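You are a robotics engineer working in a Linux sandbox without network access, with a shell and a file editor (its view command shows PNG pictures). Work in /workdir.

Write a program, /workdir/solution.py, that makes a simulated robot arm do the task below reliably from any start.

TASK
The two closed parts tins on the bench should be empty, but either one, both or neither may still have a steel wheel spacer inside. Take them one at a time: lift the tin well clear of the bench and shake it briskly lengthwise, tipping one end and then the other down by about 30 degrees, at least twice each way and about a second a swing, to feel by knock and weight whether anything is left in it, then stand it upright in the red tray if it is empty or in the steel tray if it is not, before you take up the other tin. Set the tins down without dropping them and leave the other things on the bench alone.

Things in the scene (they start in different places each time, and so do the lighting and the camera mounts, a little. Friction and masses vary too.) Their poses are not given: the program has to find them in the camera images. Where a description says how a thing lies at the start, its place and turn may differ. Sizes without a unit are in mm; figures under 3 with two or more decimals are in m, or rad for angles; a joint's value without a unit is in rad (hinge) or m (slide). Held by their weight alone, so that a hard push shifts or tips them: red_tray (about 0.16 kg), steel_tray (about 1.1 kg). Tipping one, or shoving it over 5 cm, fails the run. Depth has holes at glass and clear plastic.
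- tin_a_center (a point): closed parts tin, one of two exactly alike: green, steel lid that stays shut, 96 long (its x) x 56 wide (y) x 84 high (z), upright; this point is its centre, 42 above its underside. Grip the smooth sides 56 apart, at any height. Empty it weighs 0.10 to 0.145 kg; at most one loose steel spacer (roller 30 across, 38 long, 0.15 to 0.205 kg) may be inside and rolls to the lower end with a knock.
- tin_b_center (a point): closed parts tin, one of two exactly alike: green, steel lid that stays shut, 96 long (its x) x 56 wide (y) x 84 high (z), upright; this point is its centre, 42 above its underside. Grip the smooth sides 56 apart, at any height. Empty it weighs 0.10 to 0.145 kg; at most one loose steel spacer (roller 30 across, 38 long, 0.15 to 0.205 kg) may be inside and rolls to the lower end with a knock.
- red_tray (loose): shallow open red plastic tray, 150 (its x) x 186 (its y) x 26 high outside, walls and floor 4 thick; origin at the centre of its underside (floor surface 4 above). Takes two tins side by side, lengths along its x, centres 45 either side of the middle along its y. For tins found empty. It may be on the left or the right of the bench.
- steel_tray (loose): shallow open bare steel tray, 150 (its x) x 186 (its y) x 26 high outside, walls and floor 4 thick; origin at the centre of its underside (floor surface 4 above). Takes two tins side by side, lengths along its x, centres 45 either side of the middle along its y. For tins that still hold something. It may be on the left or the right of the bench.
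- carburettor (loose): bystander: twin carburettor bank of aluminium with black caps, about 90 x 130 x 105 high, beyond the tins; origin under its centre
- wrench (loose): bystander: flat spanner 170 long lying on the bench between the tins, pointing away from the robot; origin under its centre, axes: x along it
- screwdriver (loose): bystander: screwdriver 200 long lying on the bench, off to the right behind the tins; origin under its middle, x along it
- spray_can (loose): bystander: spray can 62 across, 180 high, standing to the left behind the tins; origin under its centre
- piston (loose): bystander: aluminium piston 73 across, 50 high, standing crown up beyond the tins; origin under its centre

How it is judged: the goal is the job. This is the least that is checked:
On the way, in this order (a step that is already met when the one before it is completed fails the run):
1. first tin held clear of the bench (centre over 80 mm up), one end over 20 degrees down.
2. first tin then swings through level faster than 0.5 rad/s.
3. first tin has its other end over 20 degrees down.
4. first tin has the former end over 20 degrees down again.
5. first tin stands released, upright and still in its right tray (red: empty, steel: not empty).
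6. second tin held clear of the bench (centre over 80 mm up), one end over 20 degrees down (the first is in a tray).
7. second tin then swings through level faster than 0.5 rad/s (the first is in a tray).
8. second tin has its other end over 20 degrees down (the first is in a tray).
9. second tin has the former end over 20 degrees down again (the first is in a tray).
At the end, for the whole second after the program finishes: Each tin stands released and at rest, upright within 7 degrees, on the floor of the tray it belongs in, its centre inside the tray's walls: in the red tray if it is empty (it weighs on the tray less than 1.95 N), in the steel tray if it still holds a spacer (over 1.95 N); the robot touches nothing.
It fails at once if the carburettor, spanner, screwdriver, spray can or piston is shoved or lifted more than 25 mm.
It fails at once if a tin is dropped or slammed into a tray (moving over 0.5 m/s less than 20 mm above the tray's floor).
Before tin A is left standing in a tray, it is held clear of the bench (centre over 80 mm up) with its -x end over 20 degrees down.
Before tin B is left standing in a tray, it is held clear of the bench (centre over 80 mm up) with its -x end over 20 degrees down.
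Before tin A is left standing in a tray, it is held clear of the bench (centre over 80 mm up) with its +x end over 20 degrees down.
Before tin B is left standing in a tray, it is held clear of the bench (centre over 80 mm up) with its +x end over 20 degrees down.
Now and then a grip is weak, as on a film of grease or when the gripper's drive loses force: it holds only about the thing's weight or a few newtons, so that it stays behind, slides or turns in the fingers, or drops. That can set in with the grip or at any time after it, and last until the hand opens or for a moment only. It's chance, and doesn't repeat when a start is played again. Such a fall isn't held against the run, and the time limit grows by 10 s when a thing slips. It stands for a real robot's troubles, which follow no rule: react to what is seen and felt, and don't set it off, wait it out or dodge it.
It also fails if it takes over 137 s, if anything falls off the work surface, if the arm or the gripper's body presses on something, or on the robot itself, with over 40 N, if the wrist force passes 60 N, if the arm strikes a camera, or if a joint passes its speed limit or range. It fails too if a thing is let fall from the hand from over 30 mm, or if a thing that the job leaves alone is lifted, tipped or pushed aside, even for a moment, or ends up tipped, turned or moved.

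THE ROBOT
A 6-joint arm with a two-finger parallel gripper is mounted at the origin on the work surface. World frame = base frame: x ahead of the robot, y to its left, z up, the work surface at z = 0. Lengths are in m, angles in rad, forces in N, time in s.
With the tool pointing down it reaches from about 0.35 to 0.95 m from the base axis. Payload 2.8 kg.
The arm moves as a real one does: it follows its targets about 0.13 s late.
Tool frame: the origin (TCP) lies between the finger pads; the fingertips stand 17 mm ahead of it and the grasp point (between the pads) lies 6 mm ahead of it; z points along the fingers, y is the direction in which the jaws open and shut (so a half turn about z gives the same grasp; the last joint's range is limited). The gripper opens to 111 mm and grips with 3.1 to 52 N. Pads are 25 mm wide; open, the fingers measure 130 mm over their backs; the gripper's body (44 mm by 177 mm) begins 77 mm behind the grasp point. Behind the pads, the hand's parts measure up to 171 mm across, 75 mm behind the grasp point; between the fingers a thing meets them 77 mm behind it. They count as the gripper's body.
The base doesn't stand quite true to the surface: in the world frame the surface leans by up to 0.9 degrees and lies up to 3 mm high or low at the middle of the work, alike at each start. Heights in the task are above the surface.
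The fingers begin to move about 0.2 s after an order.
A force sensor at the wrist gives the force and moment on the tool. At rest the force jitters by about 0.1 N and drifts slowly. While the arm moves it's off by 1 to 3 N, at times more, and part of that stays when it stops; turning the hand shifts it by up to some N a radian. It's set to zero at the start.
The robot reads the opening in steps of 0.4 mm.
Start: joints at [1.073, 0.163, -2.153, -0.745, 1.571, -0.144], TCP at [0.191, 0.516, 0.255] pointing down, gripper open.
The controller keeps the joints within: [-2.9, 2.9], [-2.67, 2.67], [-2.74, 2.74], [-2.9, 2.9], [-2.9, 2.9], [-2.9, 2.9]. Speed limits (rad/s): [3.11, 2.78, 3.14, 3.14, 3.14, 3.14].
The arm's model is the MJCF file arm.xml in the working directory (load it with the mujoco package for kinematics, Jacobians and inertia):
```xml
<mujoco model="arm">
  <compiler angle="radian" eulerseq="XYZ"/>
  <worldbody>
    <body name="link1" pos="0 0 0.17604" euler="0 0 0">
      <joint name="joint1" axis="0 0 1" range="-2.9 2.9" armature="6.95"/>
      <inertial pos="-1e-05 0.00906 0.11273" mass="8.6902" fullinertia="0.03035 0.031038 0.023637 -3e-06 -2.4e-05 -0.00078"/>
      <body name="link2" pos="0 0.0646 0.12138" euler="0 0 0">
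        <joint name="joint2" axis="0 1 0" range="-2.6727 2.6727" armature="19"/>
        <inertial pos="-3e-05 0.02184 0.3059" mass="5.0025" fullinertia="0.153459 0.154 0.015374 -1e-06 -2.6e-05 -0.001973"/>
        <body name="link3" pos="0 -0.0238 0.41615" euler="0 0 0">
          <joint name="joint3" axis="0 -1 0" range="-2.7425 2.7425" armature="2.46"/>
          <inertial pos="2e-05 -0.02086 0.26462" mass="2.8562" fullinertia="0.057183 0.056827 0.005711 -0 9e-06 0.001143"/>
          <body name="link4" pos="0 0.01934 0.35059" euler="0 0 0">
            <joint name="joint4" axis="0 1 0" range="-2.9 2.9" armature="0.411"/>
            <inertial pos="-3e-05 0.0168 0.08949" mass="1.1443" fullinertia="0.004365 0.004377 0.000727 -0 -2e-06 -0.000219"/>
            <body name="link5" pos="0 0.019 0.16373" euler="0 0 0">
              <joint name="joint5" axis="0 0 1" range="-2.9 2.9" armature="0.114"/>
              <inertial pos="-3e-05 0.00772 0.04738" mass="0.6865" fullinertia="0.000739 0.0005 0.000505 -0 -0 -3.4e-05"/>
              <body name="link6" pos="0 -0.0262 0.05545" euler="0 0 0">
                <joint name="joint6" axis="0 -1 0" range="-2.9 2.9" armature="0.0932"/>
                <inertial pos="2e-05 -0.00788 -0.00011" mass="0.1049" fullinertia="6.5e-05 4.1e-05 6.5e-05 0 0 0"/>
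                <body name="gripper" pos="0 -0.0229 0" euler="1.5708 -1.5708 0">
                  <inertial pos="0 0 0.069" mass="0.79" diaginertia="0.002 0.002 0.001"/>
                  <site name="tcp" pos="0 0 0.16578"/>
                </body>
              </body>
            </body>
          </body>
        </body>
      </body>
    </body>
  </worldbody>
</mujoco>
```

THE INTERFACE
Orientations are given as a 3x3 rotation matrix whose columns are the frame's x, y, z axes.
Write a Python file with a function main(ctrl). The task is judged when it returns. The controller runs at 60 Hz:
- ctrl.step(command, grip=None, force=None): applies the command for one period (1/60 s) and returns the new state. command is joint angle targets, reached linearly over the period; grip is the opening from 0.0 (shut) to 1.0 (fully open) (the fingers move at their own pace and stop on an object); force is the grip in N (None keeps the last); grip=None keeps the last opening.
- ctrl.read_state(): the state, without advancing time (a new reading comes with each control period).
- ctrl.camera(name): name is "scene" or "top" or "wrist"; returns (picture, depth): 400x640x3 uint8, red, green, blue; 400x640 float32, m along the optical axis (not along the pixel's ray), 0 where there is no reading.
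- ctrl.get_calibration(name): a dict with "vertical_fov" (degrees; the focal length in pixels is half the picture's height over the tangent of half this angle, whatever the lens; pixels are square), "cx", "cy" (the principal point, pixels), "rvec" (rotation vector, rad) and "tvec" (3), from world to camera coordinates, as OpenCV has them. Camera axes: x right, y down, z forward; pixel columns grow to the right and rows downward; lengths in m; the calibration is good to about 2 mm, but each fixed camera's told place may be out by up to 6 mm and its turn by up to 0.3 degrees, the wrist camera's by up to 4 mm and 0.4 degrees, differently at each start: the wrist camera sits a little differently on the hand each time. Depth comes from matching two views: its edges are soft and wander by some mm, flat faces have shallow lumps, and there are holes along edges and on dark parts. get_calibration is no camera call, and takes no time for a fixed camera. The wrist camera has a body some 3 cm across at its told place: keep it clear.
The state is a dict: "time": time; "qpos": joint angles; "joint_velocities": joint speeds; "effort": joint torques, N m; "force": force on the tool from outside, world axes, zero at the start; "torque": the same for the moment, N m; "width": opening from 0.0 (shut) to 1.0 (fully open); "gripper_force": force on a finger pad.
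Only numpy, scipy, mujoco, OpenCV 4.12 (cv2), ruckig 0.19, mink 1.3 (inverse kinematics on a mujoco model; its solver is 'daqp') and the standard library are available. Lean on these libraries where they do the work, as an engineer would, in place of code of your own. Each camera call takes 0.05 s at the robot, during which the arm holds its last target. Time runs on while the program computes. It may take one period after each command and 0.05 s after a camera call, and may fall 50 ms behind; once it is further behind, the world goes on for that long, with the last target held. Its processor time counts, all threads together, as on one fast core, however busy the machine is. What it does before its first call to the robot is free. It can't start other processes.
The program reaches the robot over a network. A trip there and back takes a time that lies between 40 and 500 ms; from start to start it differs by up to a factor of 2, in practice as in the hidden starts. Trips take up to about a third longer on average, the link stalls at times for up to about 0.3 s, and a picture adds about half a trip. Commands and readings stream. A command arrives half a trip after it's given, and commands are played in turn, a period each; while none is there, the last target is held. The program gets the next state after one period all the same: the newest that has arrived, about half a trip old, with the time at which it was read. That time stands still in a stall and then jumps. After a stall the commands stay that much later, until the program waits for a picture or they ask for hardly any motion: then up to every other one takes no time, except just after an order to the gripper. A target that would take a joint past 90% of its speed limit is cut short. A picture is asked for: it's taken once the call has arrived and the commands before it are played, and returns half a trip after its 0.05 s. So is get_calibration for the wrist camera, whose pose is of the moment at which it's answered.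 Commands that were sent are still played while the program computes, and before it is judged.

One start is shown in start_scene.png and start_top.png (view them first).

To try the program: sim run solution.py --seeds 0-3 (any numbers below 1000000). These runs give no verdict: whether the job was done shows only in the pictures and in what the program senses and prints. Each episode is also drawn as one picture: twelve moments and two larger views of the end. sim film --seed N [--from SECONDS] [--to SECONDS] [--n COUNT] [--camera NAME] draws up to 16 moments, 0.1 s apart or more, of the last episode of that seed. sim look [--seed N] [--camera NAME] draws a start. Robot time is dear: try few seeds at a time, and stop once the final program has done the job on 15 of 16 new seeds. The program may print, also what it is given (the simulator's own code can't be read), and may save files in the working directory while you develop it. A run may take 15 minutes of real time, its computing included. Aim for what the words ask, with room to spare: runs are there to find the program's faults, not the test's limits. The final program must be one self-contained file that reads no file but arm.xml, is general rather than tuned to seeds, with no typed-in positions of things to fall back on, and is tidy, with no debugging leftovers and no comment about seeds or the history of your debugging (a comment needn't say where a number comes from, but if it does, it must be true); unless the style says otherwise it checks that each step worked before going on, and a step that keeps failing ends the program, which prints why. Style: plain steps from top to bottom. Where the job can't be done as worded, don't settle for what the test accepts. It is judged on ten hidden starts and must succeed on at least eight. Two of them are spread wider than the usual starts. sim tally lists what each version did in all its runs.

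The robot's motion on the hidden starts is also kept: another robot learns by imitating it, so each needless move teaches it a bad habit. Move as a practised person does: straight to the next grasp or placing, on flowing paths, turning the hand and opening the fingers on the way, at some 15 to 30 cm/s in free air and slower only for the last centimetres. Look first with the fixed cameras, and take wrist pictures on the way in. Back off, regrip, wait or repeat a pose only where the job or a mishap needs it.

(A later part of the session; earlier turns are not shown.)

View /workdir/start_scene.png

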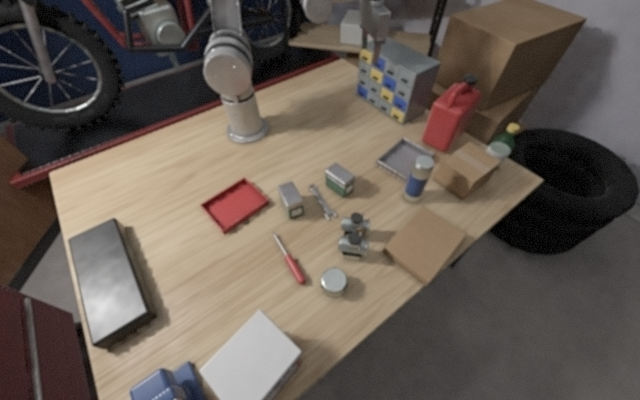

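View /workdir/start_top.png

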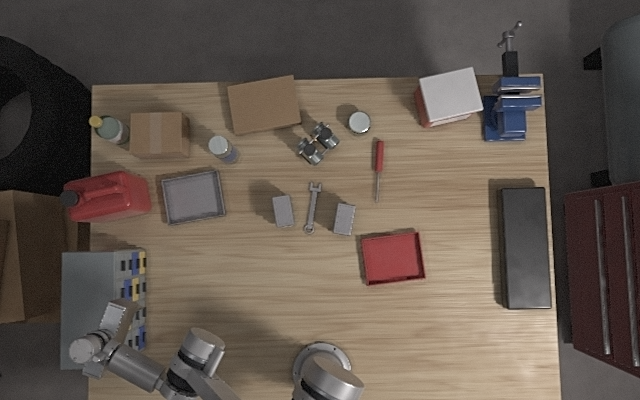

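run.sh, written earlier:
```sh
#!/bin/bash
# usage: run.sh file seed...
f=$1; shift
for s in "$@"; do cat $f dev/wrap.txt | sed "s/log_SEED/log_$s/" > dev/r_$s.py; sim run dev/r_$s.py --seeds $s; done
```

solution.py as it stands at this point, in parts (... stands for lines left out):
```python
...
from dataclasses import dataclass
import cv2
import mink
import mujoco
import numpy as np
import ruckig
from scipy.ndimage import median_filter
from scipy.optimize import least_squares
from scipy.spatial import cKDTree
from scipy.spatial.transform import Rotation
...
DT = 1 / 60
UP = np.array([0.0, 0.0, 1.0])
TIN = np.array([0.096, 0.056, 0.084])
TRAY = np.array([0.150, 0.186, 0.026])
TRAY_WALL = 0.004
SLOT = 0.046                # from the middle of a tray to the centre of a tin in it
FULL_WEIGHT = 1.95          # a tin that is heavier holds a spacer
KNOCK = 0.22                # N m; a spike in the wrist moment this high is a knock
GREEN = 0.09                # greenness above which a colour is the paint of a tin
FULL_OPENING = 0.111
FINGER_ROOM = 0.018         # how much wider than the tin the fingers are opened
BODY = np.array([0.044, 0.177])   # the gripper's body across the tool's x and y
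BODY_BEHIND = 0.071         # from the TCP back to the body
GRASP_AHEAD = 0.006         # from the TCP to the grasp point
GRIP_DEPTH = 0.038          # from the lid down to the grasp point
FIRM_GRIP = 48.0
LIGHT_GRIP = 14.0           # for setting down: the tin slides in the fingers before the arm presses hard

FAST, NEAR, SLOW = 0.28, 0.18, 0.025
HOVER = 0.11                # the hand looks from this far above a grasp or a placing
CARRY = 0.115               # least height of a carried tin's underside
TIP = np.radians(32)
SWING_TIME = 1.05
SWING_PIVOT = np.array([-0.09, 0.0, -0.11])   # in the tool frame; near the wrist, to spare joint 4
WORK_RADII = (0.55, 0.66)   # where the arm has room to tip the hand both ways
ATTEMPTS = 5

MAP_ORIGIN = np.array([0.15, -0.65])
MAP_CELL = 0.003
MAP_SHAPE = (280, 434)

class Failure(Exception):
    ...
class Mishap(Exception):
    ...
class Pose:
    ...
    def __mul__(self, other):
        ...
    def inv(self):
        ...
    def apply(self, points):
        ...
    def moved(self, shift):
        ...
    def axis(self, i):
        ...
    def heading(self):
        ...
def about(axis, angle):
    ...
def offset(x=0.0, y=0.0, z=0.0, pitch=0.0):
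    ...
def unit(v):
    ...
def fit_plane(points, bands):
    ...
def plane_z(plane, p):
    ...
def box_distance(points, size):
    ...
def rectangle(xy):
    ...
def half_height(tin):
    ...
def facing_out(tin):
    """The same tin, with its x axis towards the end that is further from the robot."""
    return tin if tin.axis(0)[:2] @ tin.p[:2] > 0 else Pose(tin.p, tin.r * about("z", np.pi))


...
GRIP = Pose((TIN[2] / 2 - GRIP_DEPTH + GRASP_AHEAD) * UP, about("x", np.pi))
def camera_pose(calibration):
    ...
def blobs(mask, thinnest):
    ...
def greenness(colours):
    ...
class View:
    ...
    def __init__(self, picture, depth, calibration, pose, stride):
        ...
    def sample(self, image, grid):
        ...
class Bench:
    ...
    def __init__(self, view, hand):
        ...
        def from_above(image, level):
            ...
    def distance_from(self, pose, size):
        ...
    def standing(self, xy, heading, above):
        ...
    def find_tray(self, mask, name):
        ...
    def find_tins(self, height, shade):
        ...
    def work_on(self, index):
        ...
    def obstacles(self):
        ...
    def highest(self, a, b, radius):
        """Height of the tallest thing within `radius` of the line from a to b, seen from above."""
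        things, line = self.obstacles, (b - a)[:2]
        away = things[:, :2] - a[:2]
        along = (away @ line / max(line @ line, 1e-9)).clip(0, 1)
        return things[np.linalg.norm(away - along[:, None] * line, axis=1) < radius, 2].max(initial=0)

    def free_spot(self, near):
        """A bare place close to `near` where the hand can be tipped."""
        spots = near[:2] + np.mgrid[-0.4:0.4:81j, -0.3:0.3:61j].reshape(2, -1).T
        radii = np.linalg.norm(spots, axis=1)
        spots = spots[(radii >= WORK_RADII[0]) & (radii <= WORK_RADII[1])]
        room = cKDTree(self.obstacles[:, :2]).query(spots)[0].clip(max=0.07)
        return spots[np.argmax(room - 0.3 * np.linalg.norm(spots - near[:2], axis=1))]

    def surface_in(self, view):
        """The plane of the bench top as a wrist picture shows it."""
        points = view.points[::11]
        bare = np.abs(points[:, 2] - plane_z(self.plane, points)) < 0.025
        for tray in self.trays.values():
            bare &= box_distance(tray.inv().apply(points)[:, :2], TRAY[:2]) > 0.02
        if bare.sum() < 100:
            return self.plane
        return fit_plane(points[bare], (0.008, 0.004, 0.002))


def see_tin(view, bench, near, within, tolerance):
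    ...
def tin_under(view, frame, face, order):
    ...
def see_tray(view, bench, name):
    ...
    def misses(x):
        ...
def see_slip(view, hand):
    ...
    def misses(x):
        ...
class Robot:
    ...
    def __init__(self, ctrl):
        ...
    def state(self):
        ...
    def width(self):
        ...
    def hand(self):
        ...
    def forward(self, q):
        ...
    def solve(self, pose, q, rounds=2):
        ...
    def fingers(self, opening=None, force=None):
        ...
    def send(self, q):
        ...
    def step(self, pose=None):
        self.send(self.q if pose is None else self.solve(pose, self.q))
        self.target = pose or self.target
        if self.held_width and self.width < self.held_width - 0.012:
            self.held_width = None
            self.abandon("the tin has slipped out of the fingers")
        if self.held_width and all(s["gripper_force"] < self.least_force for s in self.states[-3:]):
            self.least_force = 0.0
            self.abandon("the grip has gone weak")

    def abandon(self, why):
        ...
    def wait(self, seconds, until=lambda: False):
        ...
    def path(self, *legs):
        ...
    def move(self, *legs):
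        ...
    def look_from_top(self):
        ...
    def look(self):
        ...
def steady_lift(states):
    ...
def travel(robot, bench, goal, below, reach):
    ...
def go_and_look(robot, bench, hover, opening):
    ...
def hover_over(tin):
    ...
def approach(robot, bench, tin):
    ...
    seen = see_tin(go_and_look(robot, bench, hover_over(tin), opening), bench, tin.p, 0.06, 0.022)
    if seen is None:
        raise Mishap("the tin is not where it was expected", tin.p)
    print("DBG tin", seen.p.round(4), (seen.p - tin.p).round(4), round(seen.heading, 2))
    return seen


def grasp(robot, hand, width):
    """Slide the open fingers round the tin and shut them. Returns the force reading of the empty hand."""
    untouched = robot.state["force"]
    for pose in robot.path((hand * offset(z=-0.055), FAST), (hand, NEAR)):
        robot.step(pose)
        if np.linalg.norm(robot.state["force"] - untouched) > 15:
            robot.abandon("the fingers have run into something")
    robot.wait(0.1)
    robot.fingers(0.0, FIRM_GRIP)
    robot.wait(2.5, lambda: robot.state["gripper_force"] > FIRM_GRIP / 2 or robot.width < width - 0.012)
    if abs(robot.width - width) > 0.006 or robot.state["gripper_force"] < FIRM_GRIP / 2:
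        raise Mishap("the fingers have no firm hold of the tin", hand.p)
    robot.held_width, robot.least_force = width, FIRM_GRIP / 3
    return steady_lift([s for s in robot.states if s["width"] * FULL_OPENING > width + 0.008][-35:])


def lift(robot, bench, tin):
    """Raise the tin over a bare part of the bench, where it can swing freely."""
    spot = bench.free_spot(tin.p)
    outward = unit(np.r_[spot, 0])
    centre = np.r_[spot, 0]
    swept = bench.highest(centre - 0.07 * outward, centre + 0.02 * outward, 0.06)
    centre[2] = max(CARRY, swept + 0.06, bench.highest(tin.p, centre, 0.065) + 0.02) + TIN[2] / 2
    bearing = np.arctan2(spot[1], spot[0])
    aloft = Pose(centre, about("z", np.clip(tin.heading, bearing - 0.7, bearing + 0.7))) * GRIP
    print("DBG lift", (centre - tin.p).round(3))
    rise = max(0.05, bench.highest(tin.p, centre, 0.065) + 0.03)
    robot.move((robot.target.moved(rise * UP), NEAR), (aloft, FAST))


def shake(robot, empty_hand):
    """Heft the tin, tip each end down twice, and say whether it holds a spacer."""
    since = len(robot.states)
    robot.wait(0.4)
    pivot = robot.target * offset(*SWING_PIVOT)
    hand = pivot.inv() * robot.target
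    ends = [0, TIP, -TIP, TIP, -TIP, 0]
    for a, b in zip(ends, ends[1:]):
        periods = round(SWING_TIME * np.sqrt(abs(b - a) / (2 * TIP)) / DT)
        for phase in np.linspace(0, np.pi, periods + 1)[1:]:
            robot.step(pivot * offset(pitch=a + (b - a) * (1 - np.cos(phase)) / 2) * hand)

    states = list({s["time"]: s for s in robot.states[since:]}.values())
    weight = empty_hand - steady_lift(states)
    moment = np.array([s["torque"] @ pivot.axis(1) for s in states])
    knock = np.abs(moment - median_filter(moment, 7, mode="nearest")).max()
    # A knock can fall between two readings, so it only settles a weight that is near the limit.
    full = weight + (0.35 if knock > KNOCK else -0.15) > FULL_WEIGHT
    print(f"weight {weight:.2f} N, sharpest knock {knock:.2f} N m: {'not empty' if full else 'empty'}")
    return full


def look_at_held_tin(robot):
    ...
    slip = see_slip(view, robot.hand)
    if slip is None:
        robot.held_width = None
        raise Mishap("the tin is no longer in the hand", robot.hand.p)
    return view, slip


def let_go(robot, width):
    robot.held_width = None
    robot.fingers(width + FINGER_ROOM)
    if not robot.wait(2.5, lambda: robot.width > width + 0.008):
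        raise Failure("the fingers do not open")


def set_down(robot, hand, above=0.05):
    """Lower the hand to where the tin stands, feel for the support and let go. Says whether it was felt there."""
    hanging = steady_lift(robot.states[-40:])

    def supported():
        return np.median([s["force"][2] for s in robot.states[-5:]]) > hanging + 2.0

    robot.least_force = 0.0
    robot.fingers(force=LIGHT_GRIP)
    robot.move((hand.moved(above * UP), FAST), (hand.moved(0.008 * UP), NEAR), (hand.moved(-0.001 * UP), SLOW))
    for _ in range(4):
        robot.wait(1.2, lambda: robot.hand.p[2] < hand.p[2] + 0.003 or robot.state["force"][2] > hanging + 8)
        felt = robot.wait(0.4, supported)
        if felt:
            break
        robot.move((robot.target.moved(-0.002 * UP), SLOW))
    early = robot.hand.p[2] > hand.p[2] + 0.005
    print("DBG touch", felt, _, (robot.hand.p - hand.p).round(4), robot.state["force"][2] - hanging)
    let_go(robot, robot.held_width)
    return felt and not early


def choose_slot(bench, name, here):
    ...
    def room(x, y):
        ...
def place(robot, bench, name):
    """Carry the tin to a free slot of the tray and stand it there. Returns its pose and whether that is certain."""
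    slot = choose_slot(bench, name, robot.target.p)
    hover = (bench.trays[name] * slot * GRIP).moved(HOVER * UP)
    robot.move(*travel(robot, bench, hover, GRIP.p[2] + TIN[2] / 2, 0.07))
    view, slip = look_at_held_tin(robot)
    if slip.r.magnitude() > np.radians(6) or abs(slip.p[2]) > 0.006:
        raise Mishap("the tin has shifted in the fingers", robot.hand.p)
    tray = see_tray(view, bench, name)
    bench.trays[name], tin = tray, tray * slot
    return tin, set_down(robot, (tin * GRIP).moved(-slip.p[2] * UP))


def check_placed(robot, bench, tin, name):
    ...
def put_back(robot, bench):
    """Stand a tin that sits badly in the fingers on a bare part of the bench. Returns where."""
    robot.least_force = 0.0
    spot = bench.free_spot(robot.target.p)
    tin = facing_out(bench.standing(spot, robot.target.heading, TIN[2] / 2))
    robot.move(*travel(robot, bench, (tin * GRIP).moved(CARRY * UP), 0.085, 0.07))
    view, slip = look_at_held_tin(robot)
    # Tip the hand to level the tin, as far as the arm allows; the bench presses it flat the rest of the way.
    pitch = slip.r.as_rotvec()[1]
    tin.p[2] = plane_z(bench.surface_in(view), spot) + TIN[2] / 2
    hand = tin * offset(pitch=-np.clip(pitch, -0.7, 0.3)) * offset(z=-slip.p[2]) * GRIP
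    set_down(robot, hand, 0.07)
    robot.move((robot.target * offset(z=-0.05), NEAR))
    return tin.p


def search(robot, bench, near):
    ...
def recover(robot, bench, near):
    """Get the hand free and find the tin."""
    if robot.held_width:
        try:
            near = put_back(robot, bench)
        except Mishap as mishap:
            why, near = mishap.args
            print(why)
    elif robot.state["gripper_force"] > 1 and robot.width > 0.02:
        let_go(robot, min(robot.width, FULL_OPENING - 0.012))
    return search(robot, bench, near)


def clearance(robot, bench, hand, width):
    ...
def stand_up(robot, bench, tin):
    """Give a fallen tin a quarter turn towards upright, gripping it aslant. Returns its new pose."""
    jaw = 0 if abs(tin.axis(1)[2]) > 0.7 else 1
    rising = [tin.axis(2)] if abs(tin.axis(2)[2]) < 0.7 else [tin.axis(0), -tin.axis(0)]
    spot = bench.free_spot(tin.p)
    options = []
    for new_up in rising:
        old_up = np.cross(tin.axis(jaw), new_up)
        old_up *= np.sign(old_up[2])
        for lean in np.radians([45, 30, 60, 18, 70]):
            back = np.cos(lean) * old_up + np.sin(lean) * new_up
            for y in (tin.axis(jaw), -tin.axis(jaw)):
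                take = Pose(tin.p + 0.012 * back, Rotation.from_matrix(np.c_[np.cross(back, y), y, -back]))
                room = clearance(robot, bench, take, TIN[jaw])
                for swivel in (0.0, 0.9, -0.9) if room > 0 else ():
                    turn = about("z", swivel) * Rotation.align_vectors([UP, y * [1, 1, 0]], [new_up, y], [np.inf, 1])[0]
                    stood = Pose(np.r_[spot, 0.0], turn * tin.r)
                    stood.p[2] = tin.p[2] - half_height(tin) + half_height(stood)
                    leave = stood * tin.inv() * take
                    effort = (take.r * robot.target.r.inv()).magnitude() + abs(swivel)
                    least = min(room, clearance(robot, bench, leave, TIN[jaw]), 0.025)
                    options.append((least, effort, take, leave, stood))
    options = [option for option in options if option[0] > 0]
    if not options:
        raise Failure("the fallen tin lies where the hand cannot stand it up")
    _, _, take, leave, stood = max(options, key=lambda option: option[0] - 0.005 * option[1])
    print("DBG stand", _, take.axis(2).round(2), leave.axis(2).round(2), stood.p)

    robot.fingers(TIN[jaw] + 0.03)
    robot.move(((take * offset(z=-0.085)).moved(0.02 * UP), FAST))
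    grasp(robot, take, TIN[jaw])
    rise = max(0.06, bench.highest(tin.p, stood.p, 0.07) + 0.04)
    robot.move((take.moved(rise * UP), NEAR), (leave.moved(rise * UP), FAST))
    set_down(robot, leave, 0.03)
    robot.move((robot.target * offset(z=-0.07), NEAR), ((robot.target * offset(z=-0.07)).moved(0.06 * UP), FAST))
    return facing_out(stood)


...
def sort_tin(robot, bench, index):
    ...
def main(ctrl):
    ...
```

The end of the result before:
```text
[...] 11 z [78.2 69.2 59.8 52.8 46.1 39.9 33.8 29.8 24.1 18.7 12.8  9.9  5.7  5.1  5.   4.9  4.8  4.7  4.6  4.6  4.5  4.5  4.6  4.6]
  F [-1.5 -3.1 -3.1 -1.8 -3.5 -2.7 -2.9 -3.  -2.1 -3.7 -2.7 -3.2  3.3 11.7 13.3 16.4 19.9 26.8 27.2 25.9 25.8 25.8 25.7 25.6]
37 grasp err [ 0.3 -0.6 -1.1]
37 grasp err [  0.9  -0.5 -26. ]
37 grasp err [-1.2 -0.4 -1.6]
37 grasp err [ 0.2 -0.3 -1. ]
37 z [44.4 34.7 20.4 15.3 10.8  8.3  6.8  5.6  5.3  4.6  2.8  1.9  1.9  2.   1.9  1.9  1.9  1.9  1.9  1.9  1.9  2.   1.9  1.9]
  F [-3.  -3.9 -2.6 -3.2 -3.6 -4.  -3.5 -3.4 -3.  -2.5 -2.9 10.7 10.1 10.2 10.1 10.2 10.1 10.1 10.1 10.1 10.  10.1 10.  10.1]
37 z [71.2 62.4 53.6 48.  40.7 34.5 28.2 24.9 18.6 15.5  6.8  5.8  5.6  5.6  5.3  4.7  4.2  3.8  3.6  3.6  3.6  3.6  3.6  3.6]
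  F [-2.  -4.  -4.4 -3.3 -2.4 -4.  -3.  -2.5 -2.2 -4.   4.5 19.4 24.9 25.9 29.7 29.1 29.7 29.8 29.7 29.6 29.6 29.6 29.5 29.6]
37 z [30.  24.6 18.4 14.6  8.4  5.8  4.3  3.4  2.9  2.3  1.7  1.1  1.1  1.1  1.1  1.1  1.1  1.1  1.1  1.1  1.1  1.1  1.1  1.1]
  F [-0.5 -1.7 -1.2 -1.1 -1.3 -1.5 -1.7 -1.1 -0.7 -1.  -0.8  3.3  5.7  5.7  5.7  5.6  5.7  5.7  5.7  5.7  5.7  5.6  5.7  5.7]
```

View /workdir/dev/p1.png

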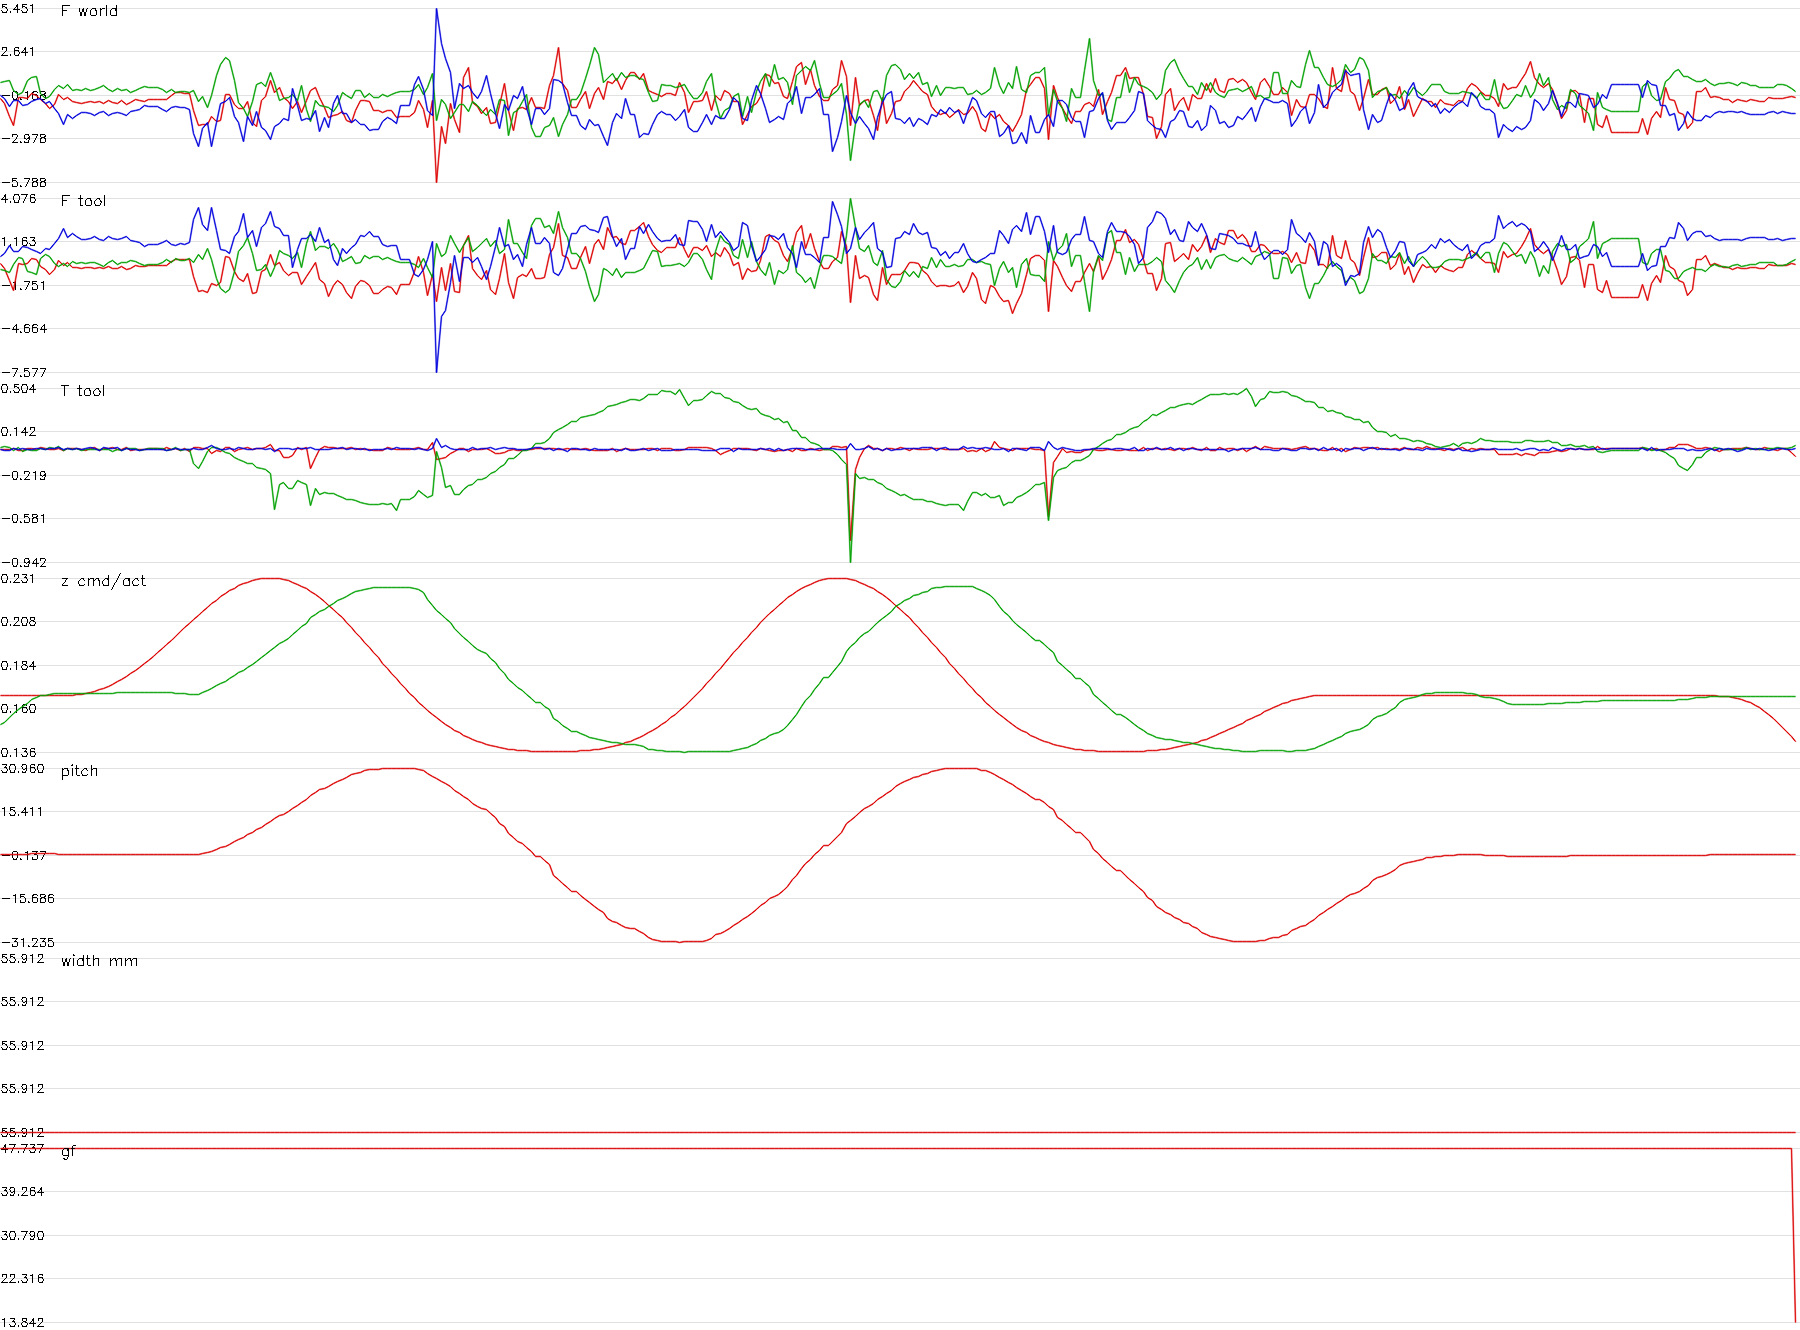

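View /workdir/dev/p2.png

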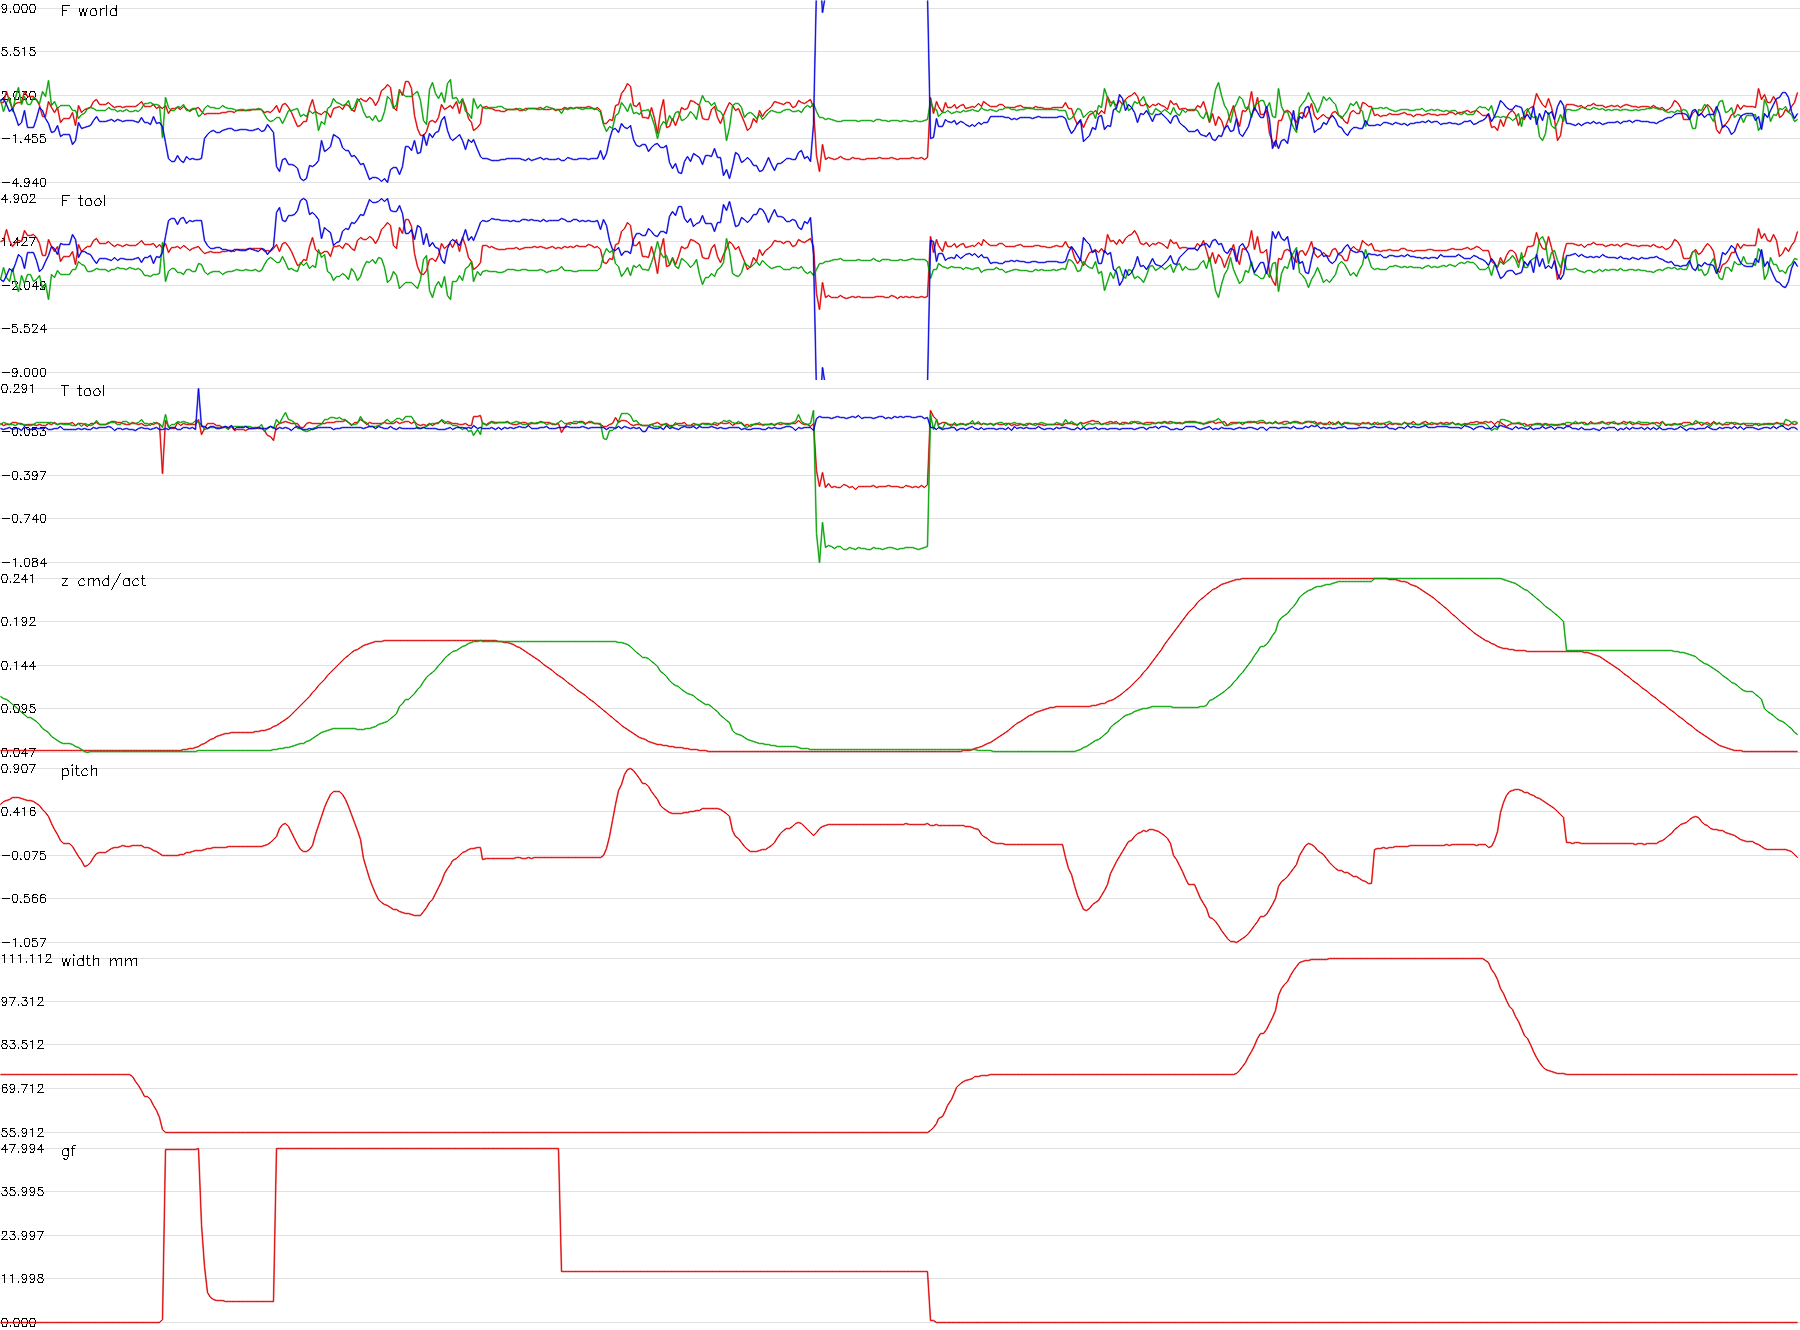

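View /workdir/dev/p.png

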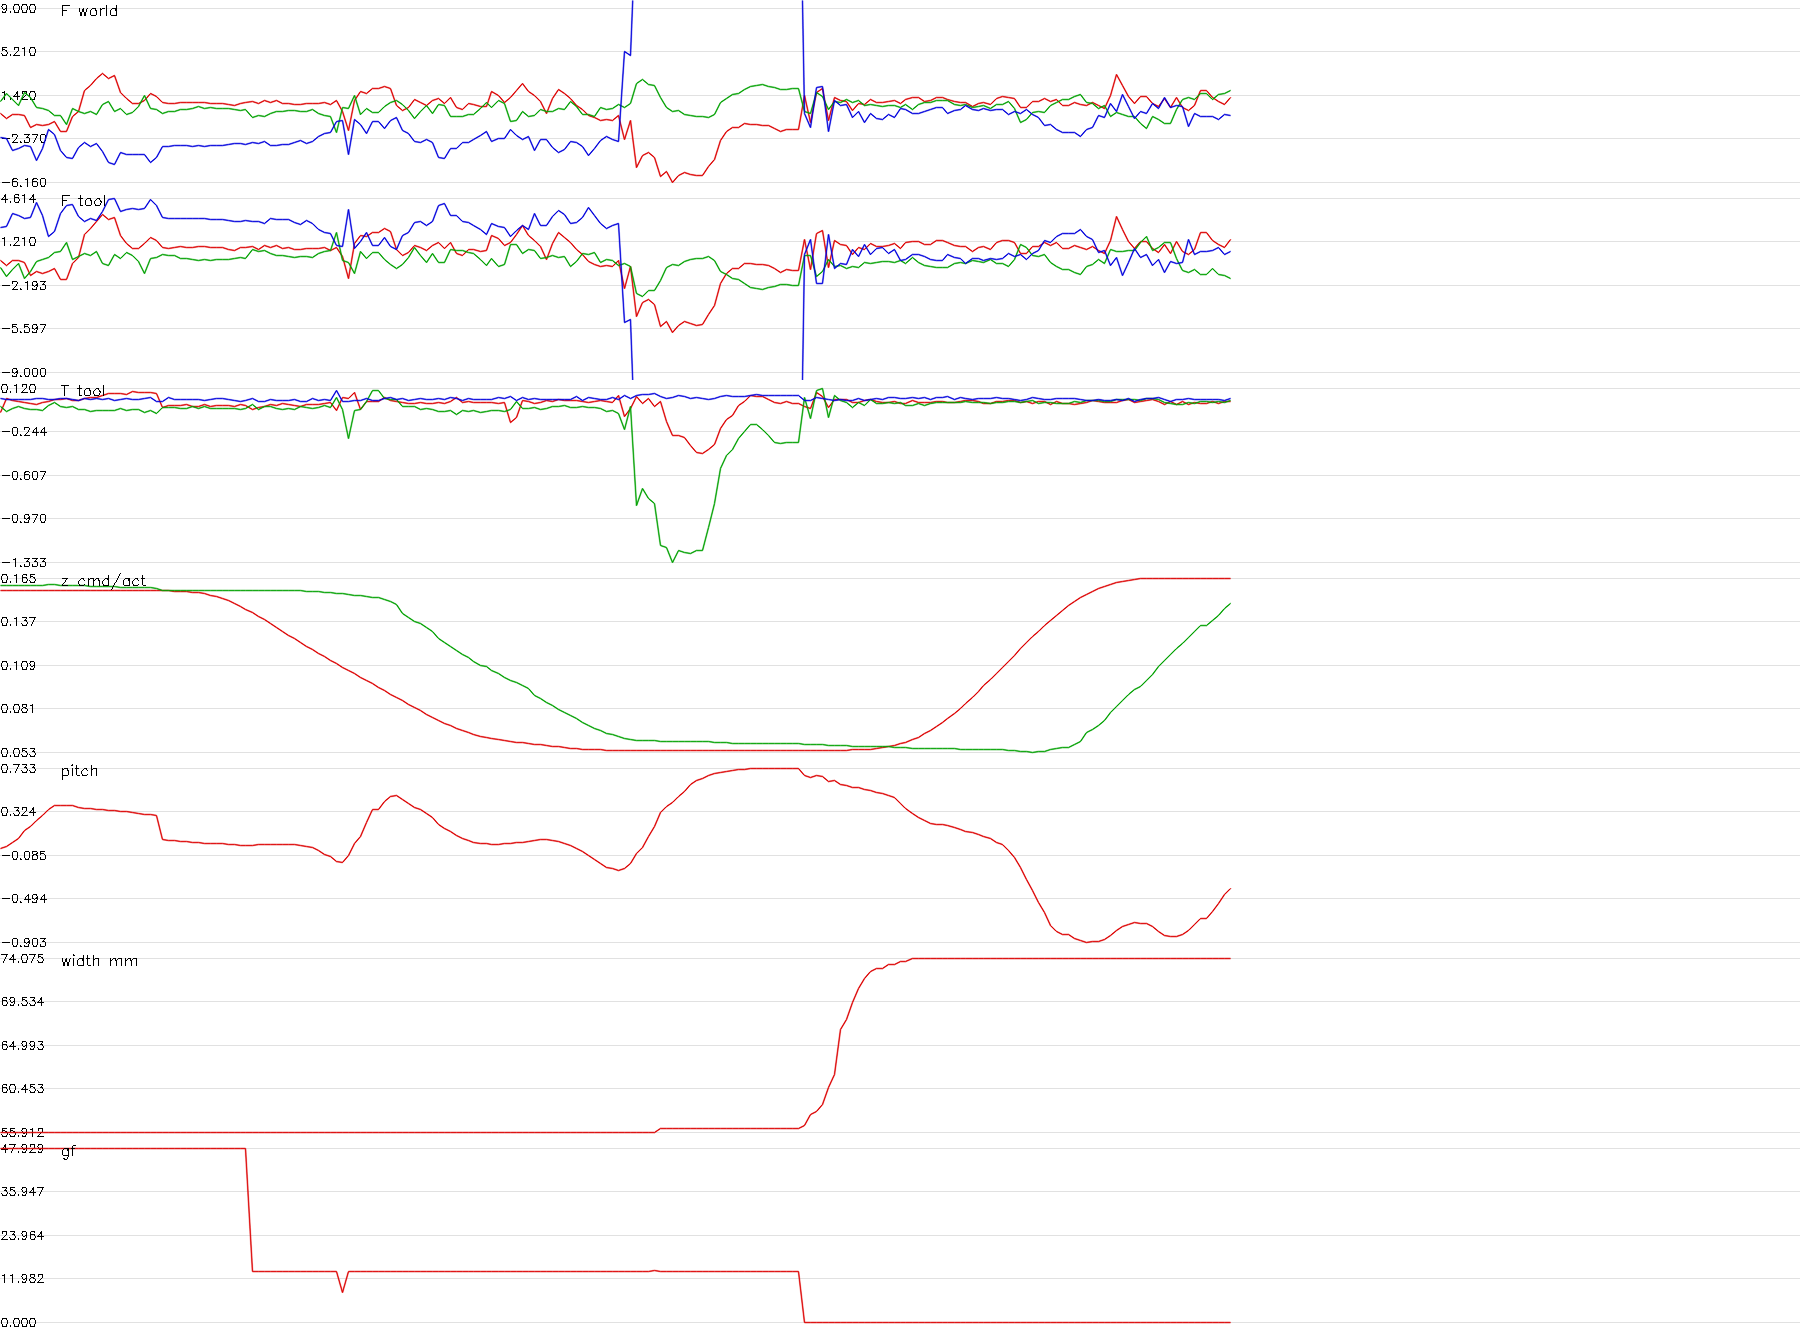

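```bash
cd /workdir; python - <<'E'
s=open('solution.py').read()
def rep(a,b):
    global s
    assert s.count(a)==1,(s.count(a),a); s=s.replace(a,b)
rep("LIGHT_GRIP = 14.0","LIGHT_GRIP = 18.0")
rep("WORK_RADII =","SWING_BACK, SWING_OUT = 0.08, 0.06   # how far the tin's centre goes along its length in a swing\nWORK_RADII =")
a=s.index("    def free_spot"); b=s.index("    def surface_in")
s=s[:a]+'''    def free_spot(self, near, heading):
        """A bare place close to `near` where the hand can be tipped, with nothing tall along the heading."""
        spots = near[:2] + np.mgrid[-0.4:0.4:81j, -0.3:0.3:61j].reshape(2, -1).T
        radii = np.linalg.norm(spots, axis=1)
        spots = spots[(radii >= WORK_RADII[0]) & (radii <= WORK_RADII[1])]
        things = self.obstacles
        swing = np.outer([-SWING_BACK, 0, SWING_OUT], [np.cos(heading), np.sin(heading)])
        room = cKDTree(things[:, :2]).query(spots)[0].clip(max=0.07)
        room += cKDTree(things[things[:, 2] > CARRY, :2]).query(spots[:, None] + swing)[0].min(axis=1).clip(max=0.1)
        return spots[np.argmax(room - 0.3 * np.linalg.norm(spots - near[:2], axis=1))]

'''+s[b:]
a=s.index("    spot = bench.free_spot(tin.p)\n    outward"); b=s.index("def shake")
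s=s[:a]+'''    bearing = np.arctan2(tin.p[1], tin.p[0])
    heading = np.clip(tin.heading, bearing - 0.7, bearing + 0.7)
    aloft = bench.standing(bench.free_spot(tin.p, heading), heading, TIN[2] / 2)
    back, out = (aloft * offset(-SWING_BACK)).p, (aloft * offset(SWING_OUT)).p
    on_the_way = bench.highest(tin.p, aloft.p, 0.06) + 0.03
    rise = max(CARRY, on_the_way,
               bench.highest(back, aloft.p, 0.07) + 0.07,      # the tin dips as it swings back
               bench.highest(aloft.p, out, 0.08) + 0.025,
               bench.highest(back, out, 0.12) - 0.035)         # the gripper's body is wider, but higher
    print("DBG lift", (aloft.p - tin.p).round(3), rise)
    robot.move((robot.target.moved(max(0.05, on_the_way) * UP), NEAR), (aloft.moved(rise * UP) * GRIP, FAST))


'''+s[b:]
rep("bench.free_spot(robot.target.p)","bench.free_spot(robot.target.p, robot.target.heading)")
rep("spot = bench.free_spot(tin.p)","spot = bench.free_spot(tin.p, np.arctan2(tin.p[1], tin.p[0]))")
rep("for s in self.states[-3:]):","for s in self.states[-30:]):")
rep('''    robot.wait(0.1)
    robot.fingers(0.0, FIRM_GRIP)
    robot.wait(2.5, lambda: robot.state["gripper_force"] > FIRM_GRIP / 2 or robot.width < width - 0.012)
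    if abs(robot.width - width) > 0.006 or robot.state["gripper_force"] < FIRM_GRIP / 2:
        raise Mishap("the fingers have no firm hold of the tin", hand.p)
    robot.held_width, robot.least_force = width, FIRM_GRIP / 3
    return steady_lift([s for s in robot.states if s["width"] * FULL_OPENING > width + 0.008][-35:])
''','''    robot.wait(0.1)

    def firm():
        return robot.state["gripper_force"] > FIRM_GRIP / 2

    for _ in range(2):
        robot.fingers(0.0, FIRM_GRIP)
        robot.wait(2.5, lambda: firm() or robot.width < width + 0.002)
        robot.wait(0.4, firm)
        if abs(robot.width - width) > 0.006:
            break
        if firm():
            robot.held_width, robot.least_force = width, FIRM_GRIP / 3
            return steady_lift([s for s in robot.states if s["width"] * FULL_OPENING > width + 0.008][-35:])
        print("the grip is weak; gripping again")
        let_go(robot, width)
    raise Mishap("the fingers have no firm hold of the tin", hand.p)
''')
a=s.index("def let_go"); b=s.index("def set_down"); lg=s[a:b]; s=s[:a]+s[b:]
rep("def grasp(",lg+"def grasp(")
rep("robot.states[-5:]]) > hanging + 2.0","robot.states[-10:]]) > hanging + 0.8")
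rep("robot.move((robot.target.moved(-0.002 * UP), SLOW))","robot.move((robot.target.moved(-0.0015 * UP), SLOW))")
rep("for _ in range(4):\n        robot.wait(1.2","for _ in range(5):\n        robot.wait(1.2")
rep("early = robot.hand.p[2] > hand.p[2] + 0.005","early = robot.hand.p[2] > hand.p[2] + 0.007")
rep('''    robot.move((robot.target * offset(z=-0.05), NEAR))
    return tin.p
''','''    return tin
''')
rep("bench. Returns where.","bench. Returns its pose.")
rep('''            near = put_back(robot, bench)''','''            return put_back(robot, bench)''')
rep('''    elif robot.state["gripper_force"] > 1 and robot.width > 0.02:
        let_go(robot, min(robot.width, FULL_OPENING - 0.012))
''','''    elif robot.state["gripper_force"] > 1 and robot.width > 0.02:
        let_go(robot, min(robot.width, FULL_OPENING - 0.01))
''')
rep("weight + (0.35 if knock > KNOCK else -0.15)","weight + (0.2 if knock > KNOCK else -0.1)")
open('solution.py','w').write(s)
E
cat > dev/inject.txt <<'E'

# dev only: weaken the grip N steps after the K-th firm grip, hiding it from the force reading
class _Weak:
    def __init__(s,c,k,n,dur,f): s.c=c; s.k=k; s.n=n; s.dur=dur; s.f=f; s.t=None; s.on=False; s.want=48.; s.hide=0
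    def __getattr__(s,a): return getattr(s.c,a)
    def step(s,q,grip=None,force=None):
        if force is not None: s.want=force
        if grip==0.0:
            s.k-=1
            if s.k==0: s.t=0
        if s.t is not None:
            s.t+=1
            if s.t==s.n: s.on=True; print('INJECT')
            if s.on and (s.t>=s.n+s.dur or (grip or 0)>0): s.on=False; force=s.want
        if s.on: force=s.f; s.hide=50
        st=dict(s.c.step(q,grip,force)); s.hide-=1
        if s.hide>0 and st['gripper_force']>1: st['gripper_force']=s.want
        return st
_m0=main
def main(ctrl): _m0(_Weak(ctrl,*ARGS))
E
inj(){ (cat solution.py; sed "s/ARGS/$2/" dev/inject.txt) > dev/i.py; dev/run.sh dev/i.py $1 | grep -v 'DBG cam\|1 run\|DBG red\|DBG steel'; }
dev/run.sh solution.py 11 | grep -v 'DBG cam\|DBG face\|1 run'
inj 14 "(1,200,999,3.1)"; inj 3 "(1,250,25,3.1)"
```

```text
seed 11: ran (34.53 s, 0.13 s of it while the program computed)
  peaks (forces smoothed over 0.04 s; joint_speed as a share of its limit): {'wrist_N': 34.56, 'joint_speed': 0.77}
  printed:
    DBG red 0.009852810085234443 [0.36846793 0.20416226 0.00071262]
    DBG steel 0.009408407480662219 [ 0.54002997 -0.40378995  0.01014061]
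    DBG [0.014, 0.024, 0.078, 0.078, 0.242]
    DBG tin [0.5563 0.0894 0.0416] [ 0.008  -0.0005 -0.0037] 0.14
    DBG lift [ 0.    -0.04   0.004] 0.19880782961845397
    weight 1.60 N, sharpest knock 0.13 N m: empty
    DBG slot 0 -0.046 0.025
    DBG slip [-0.0012  0.0004  0.0063] False 1289
    DBG tray 1034 [ 0.0035  0.0002 -0.0004] 0.002
    DBG touch True 0 [-0.0011  0.0003  0.0024] 16.35787025741606
    tin 1 stands in the red tray
    DBG tin [ 0.5001 -0.1147  0.0434] [ 0.0016  0.0014 -0.0045] 0.12
    DBG lift [0.04  0.    0.005] 0.115
    weight 3.11 N, sharpest knock 0.26 N m: not empty
    DBG slot 0 0.046 0.025
    DBG slip [0.0009 0.0007 0.0008] False 1330
    DBG tray 1048 [ 0.0022  0.0029 -0.0099] 0.002
    DBG touch True 0 [-0.0003 -0.0014  0.0037] 8.935186040040326
    DBG placed [0.0038 0.0438 0.0468]
    tin 2 stands in the steel tray
seed 11 drawn, picture: /workdir/pics/film_15_11.png
seed 14: ran (53.91 s, 0.18 s of it while the program computed)
  peaks (forces smoothed over 0.04 s; joint_speed as a share of its limit): {'wrist_N': 37.2, 'joint_speed': 0.81}
  printed:
    DBG [0.025, 0.027, 0.081, 0.088, 0.212]
    DBG face [0.0955 0.0537] 0.0012 2 0.6 -0.01895523
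    DBG tin [0.5885 0.1437 0.0422] [ 0.0005 -0.0058 -0.0061] 0.14
    DBG lift [0.    0.    0.006] 0.1387624555826187
    INJECT
    weight 3.06 N, sharpest knock 0.81 N m: not empty
    DBG slot 0 -0.053 0.025
    DBG slip [ 0.0037 -0.0007 -0.4592] False 1519
    the tin has shifted in the fingers DBG 14.7333
    DBG slip [ 0.0037 -0.0006 -0.4586] False 1517
    DBG touch True 0 [0.0013 0.0005 0.0035] 8.251091009178035
    DBG face [0.0936 0.055 ] 0.0012 2 0.7 -0.01956129
    DBG tin [0.5077 0.2531 0.0385] [ 0.0033  0.0043 -0.0004] 0.08
    DBG lift [0.    0.    0.008] 0.14729252099990844
    weight 3.02 N, sharpest knock 3.42 N m: not empty
    DBG slot 0 -0.053 0.025
    DBG slip [ 0.0019  0.0037 -0.0053] False 1380
    DBG tray 1105 [-0.0007 -0.0051  0.0056] 0.0019
    DBG touch True 0 [0.0004 0.0007 0.0057] 30.20358171358662
    tin 1 stands in the steel tray
    DBG face [0.0955 0.0542] 0.0012 2 0.7 -0.01949358
    DBG tin [ 0.5758 -0.0996  0.0451] [ 0.001  -0.0041 -0.0065] -0.21
    DBG lift [0.    0.01  0.006] 0.115
    weight 1.62 N, sharpest knock 0.12 N m: empty
    DBG slot 0 0.046 0.025
    DBG slip [-0.0004  0.0009 -0.0013] False 1312
    DBG tray 1187 [-0.0033 -0.007   0.0001] 0.0019
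    DBG touch True 0 [-0.0007  0.0004 -0.0007] 5.174351723037876
    DBG face [0.0953 0.0561] 0.0052 2 0.5 -0.023324013
    DBG placed [-0.0012  0.0476  0.0445]
    tin 2 stands in the red tray
seed 14 drawn, picture: /workdir/pics/film_16_14.png
seed 3: ran (50.09 s, 0.17 s of it while the program computed)
  peaks (forces smoothed over 0.04 s; joint_speed as a share of its limit): {'wrist_N': 27.88, 'joint_speed': 0.82}
  printed:
    DBG [0.008, 0.02, 0.103, 0.113, 0.222]
    DBG face [0.0942 0.0549] 0.0005 2 0.5 -0.032789707
    DBG tin [0.5138 0.0451 0.0458] [0.0001 0.0068 0.0019] -0.37
    DBG lift [ 0.04   0.    -0.002] 0.115
    INJECT
    weight 3.30 N, sharpest knock 2.81 N m: not empty
    DBG slot 0 -0.046 0.025
    DBG slip [ 0.0001 -0.0062  0.0947] False 1205
    the tin has shifted in the fingers DBG 13.925
    DBG slip [ 0.0002 -0.0062  0.0952] False 1205
    DBG touch True 0 [ 0.0005 -0.0004  0.0003] 11.202528531295595
    DBG face [0.095  0.0545] 0.0005 2 0.6 -0.03372717
    DBG tin [0.5241 0.1764 0.0442] [ 0.0026 -0.0015  0.0011] -0.14
    DBG lift [ 0.     0.    -0.002] 0.115
    weight 3.43 N, sharpest knock 3.09 N m: not empty
    DBG slot 0 -0.046 0.025
    DBG slip [-0.001  -0.0014  0.0002] False 1243
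    DBG tray 1207 [-0.0013  0.0023 -0.0023] 0.0019
    DBG touch True 0 [0.0014 0.0001 0.0013] 5.246386247746803
    tin 1 stands in the steel tray
    DBG face [0.0948 0.0545] 0.0006 2 0.5 -0.032435417
    DBG tin [ 0.5537 -0.0845  0.0475] [-0.0004  0.0029  0.0013] -0.17
    DBG lift [ 0.     0.    -0.001] 0.115
    weight 1.42 N, sharpest knock 0.15 N m: empty
    DBG slot 0 0.046 0.025
    DBG slip [ 0.0002  0.001  -0.0005] False 1285
    DBG tray 983 [-0.0005  0.0063 -0.0058] 0.0021
    DBG touch True 1 [ 0.      0.0001 -0.0009] 5.04324786040957
    DBG face [0.0939 0.0546] 0.0045 2 0.4 -0.03390169
    DBG placed [0.0007 0.0461 0.0455]
    tin 2 stands in the red tray
seed 3 drawn, picture: /workdir/pics/film_17_3.png
```

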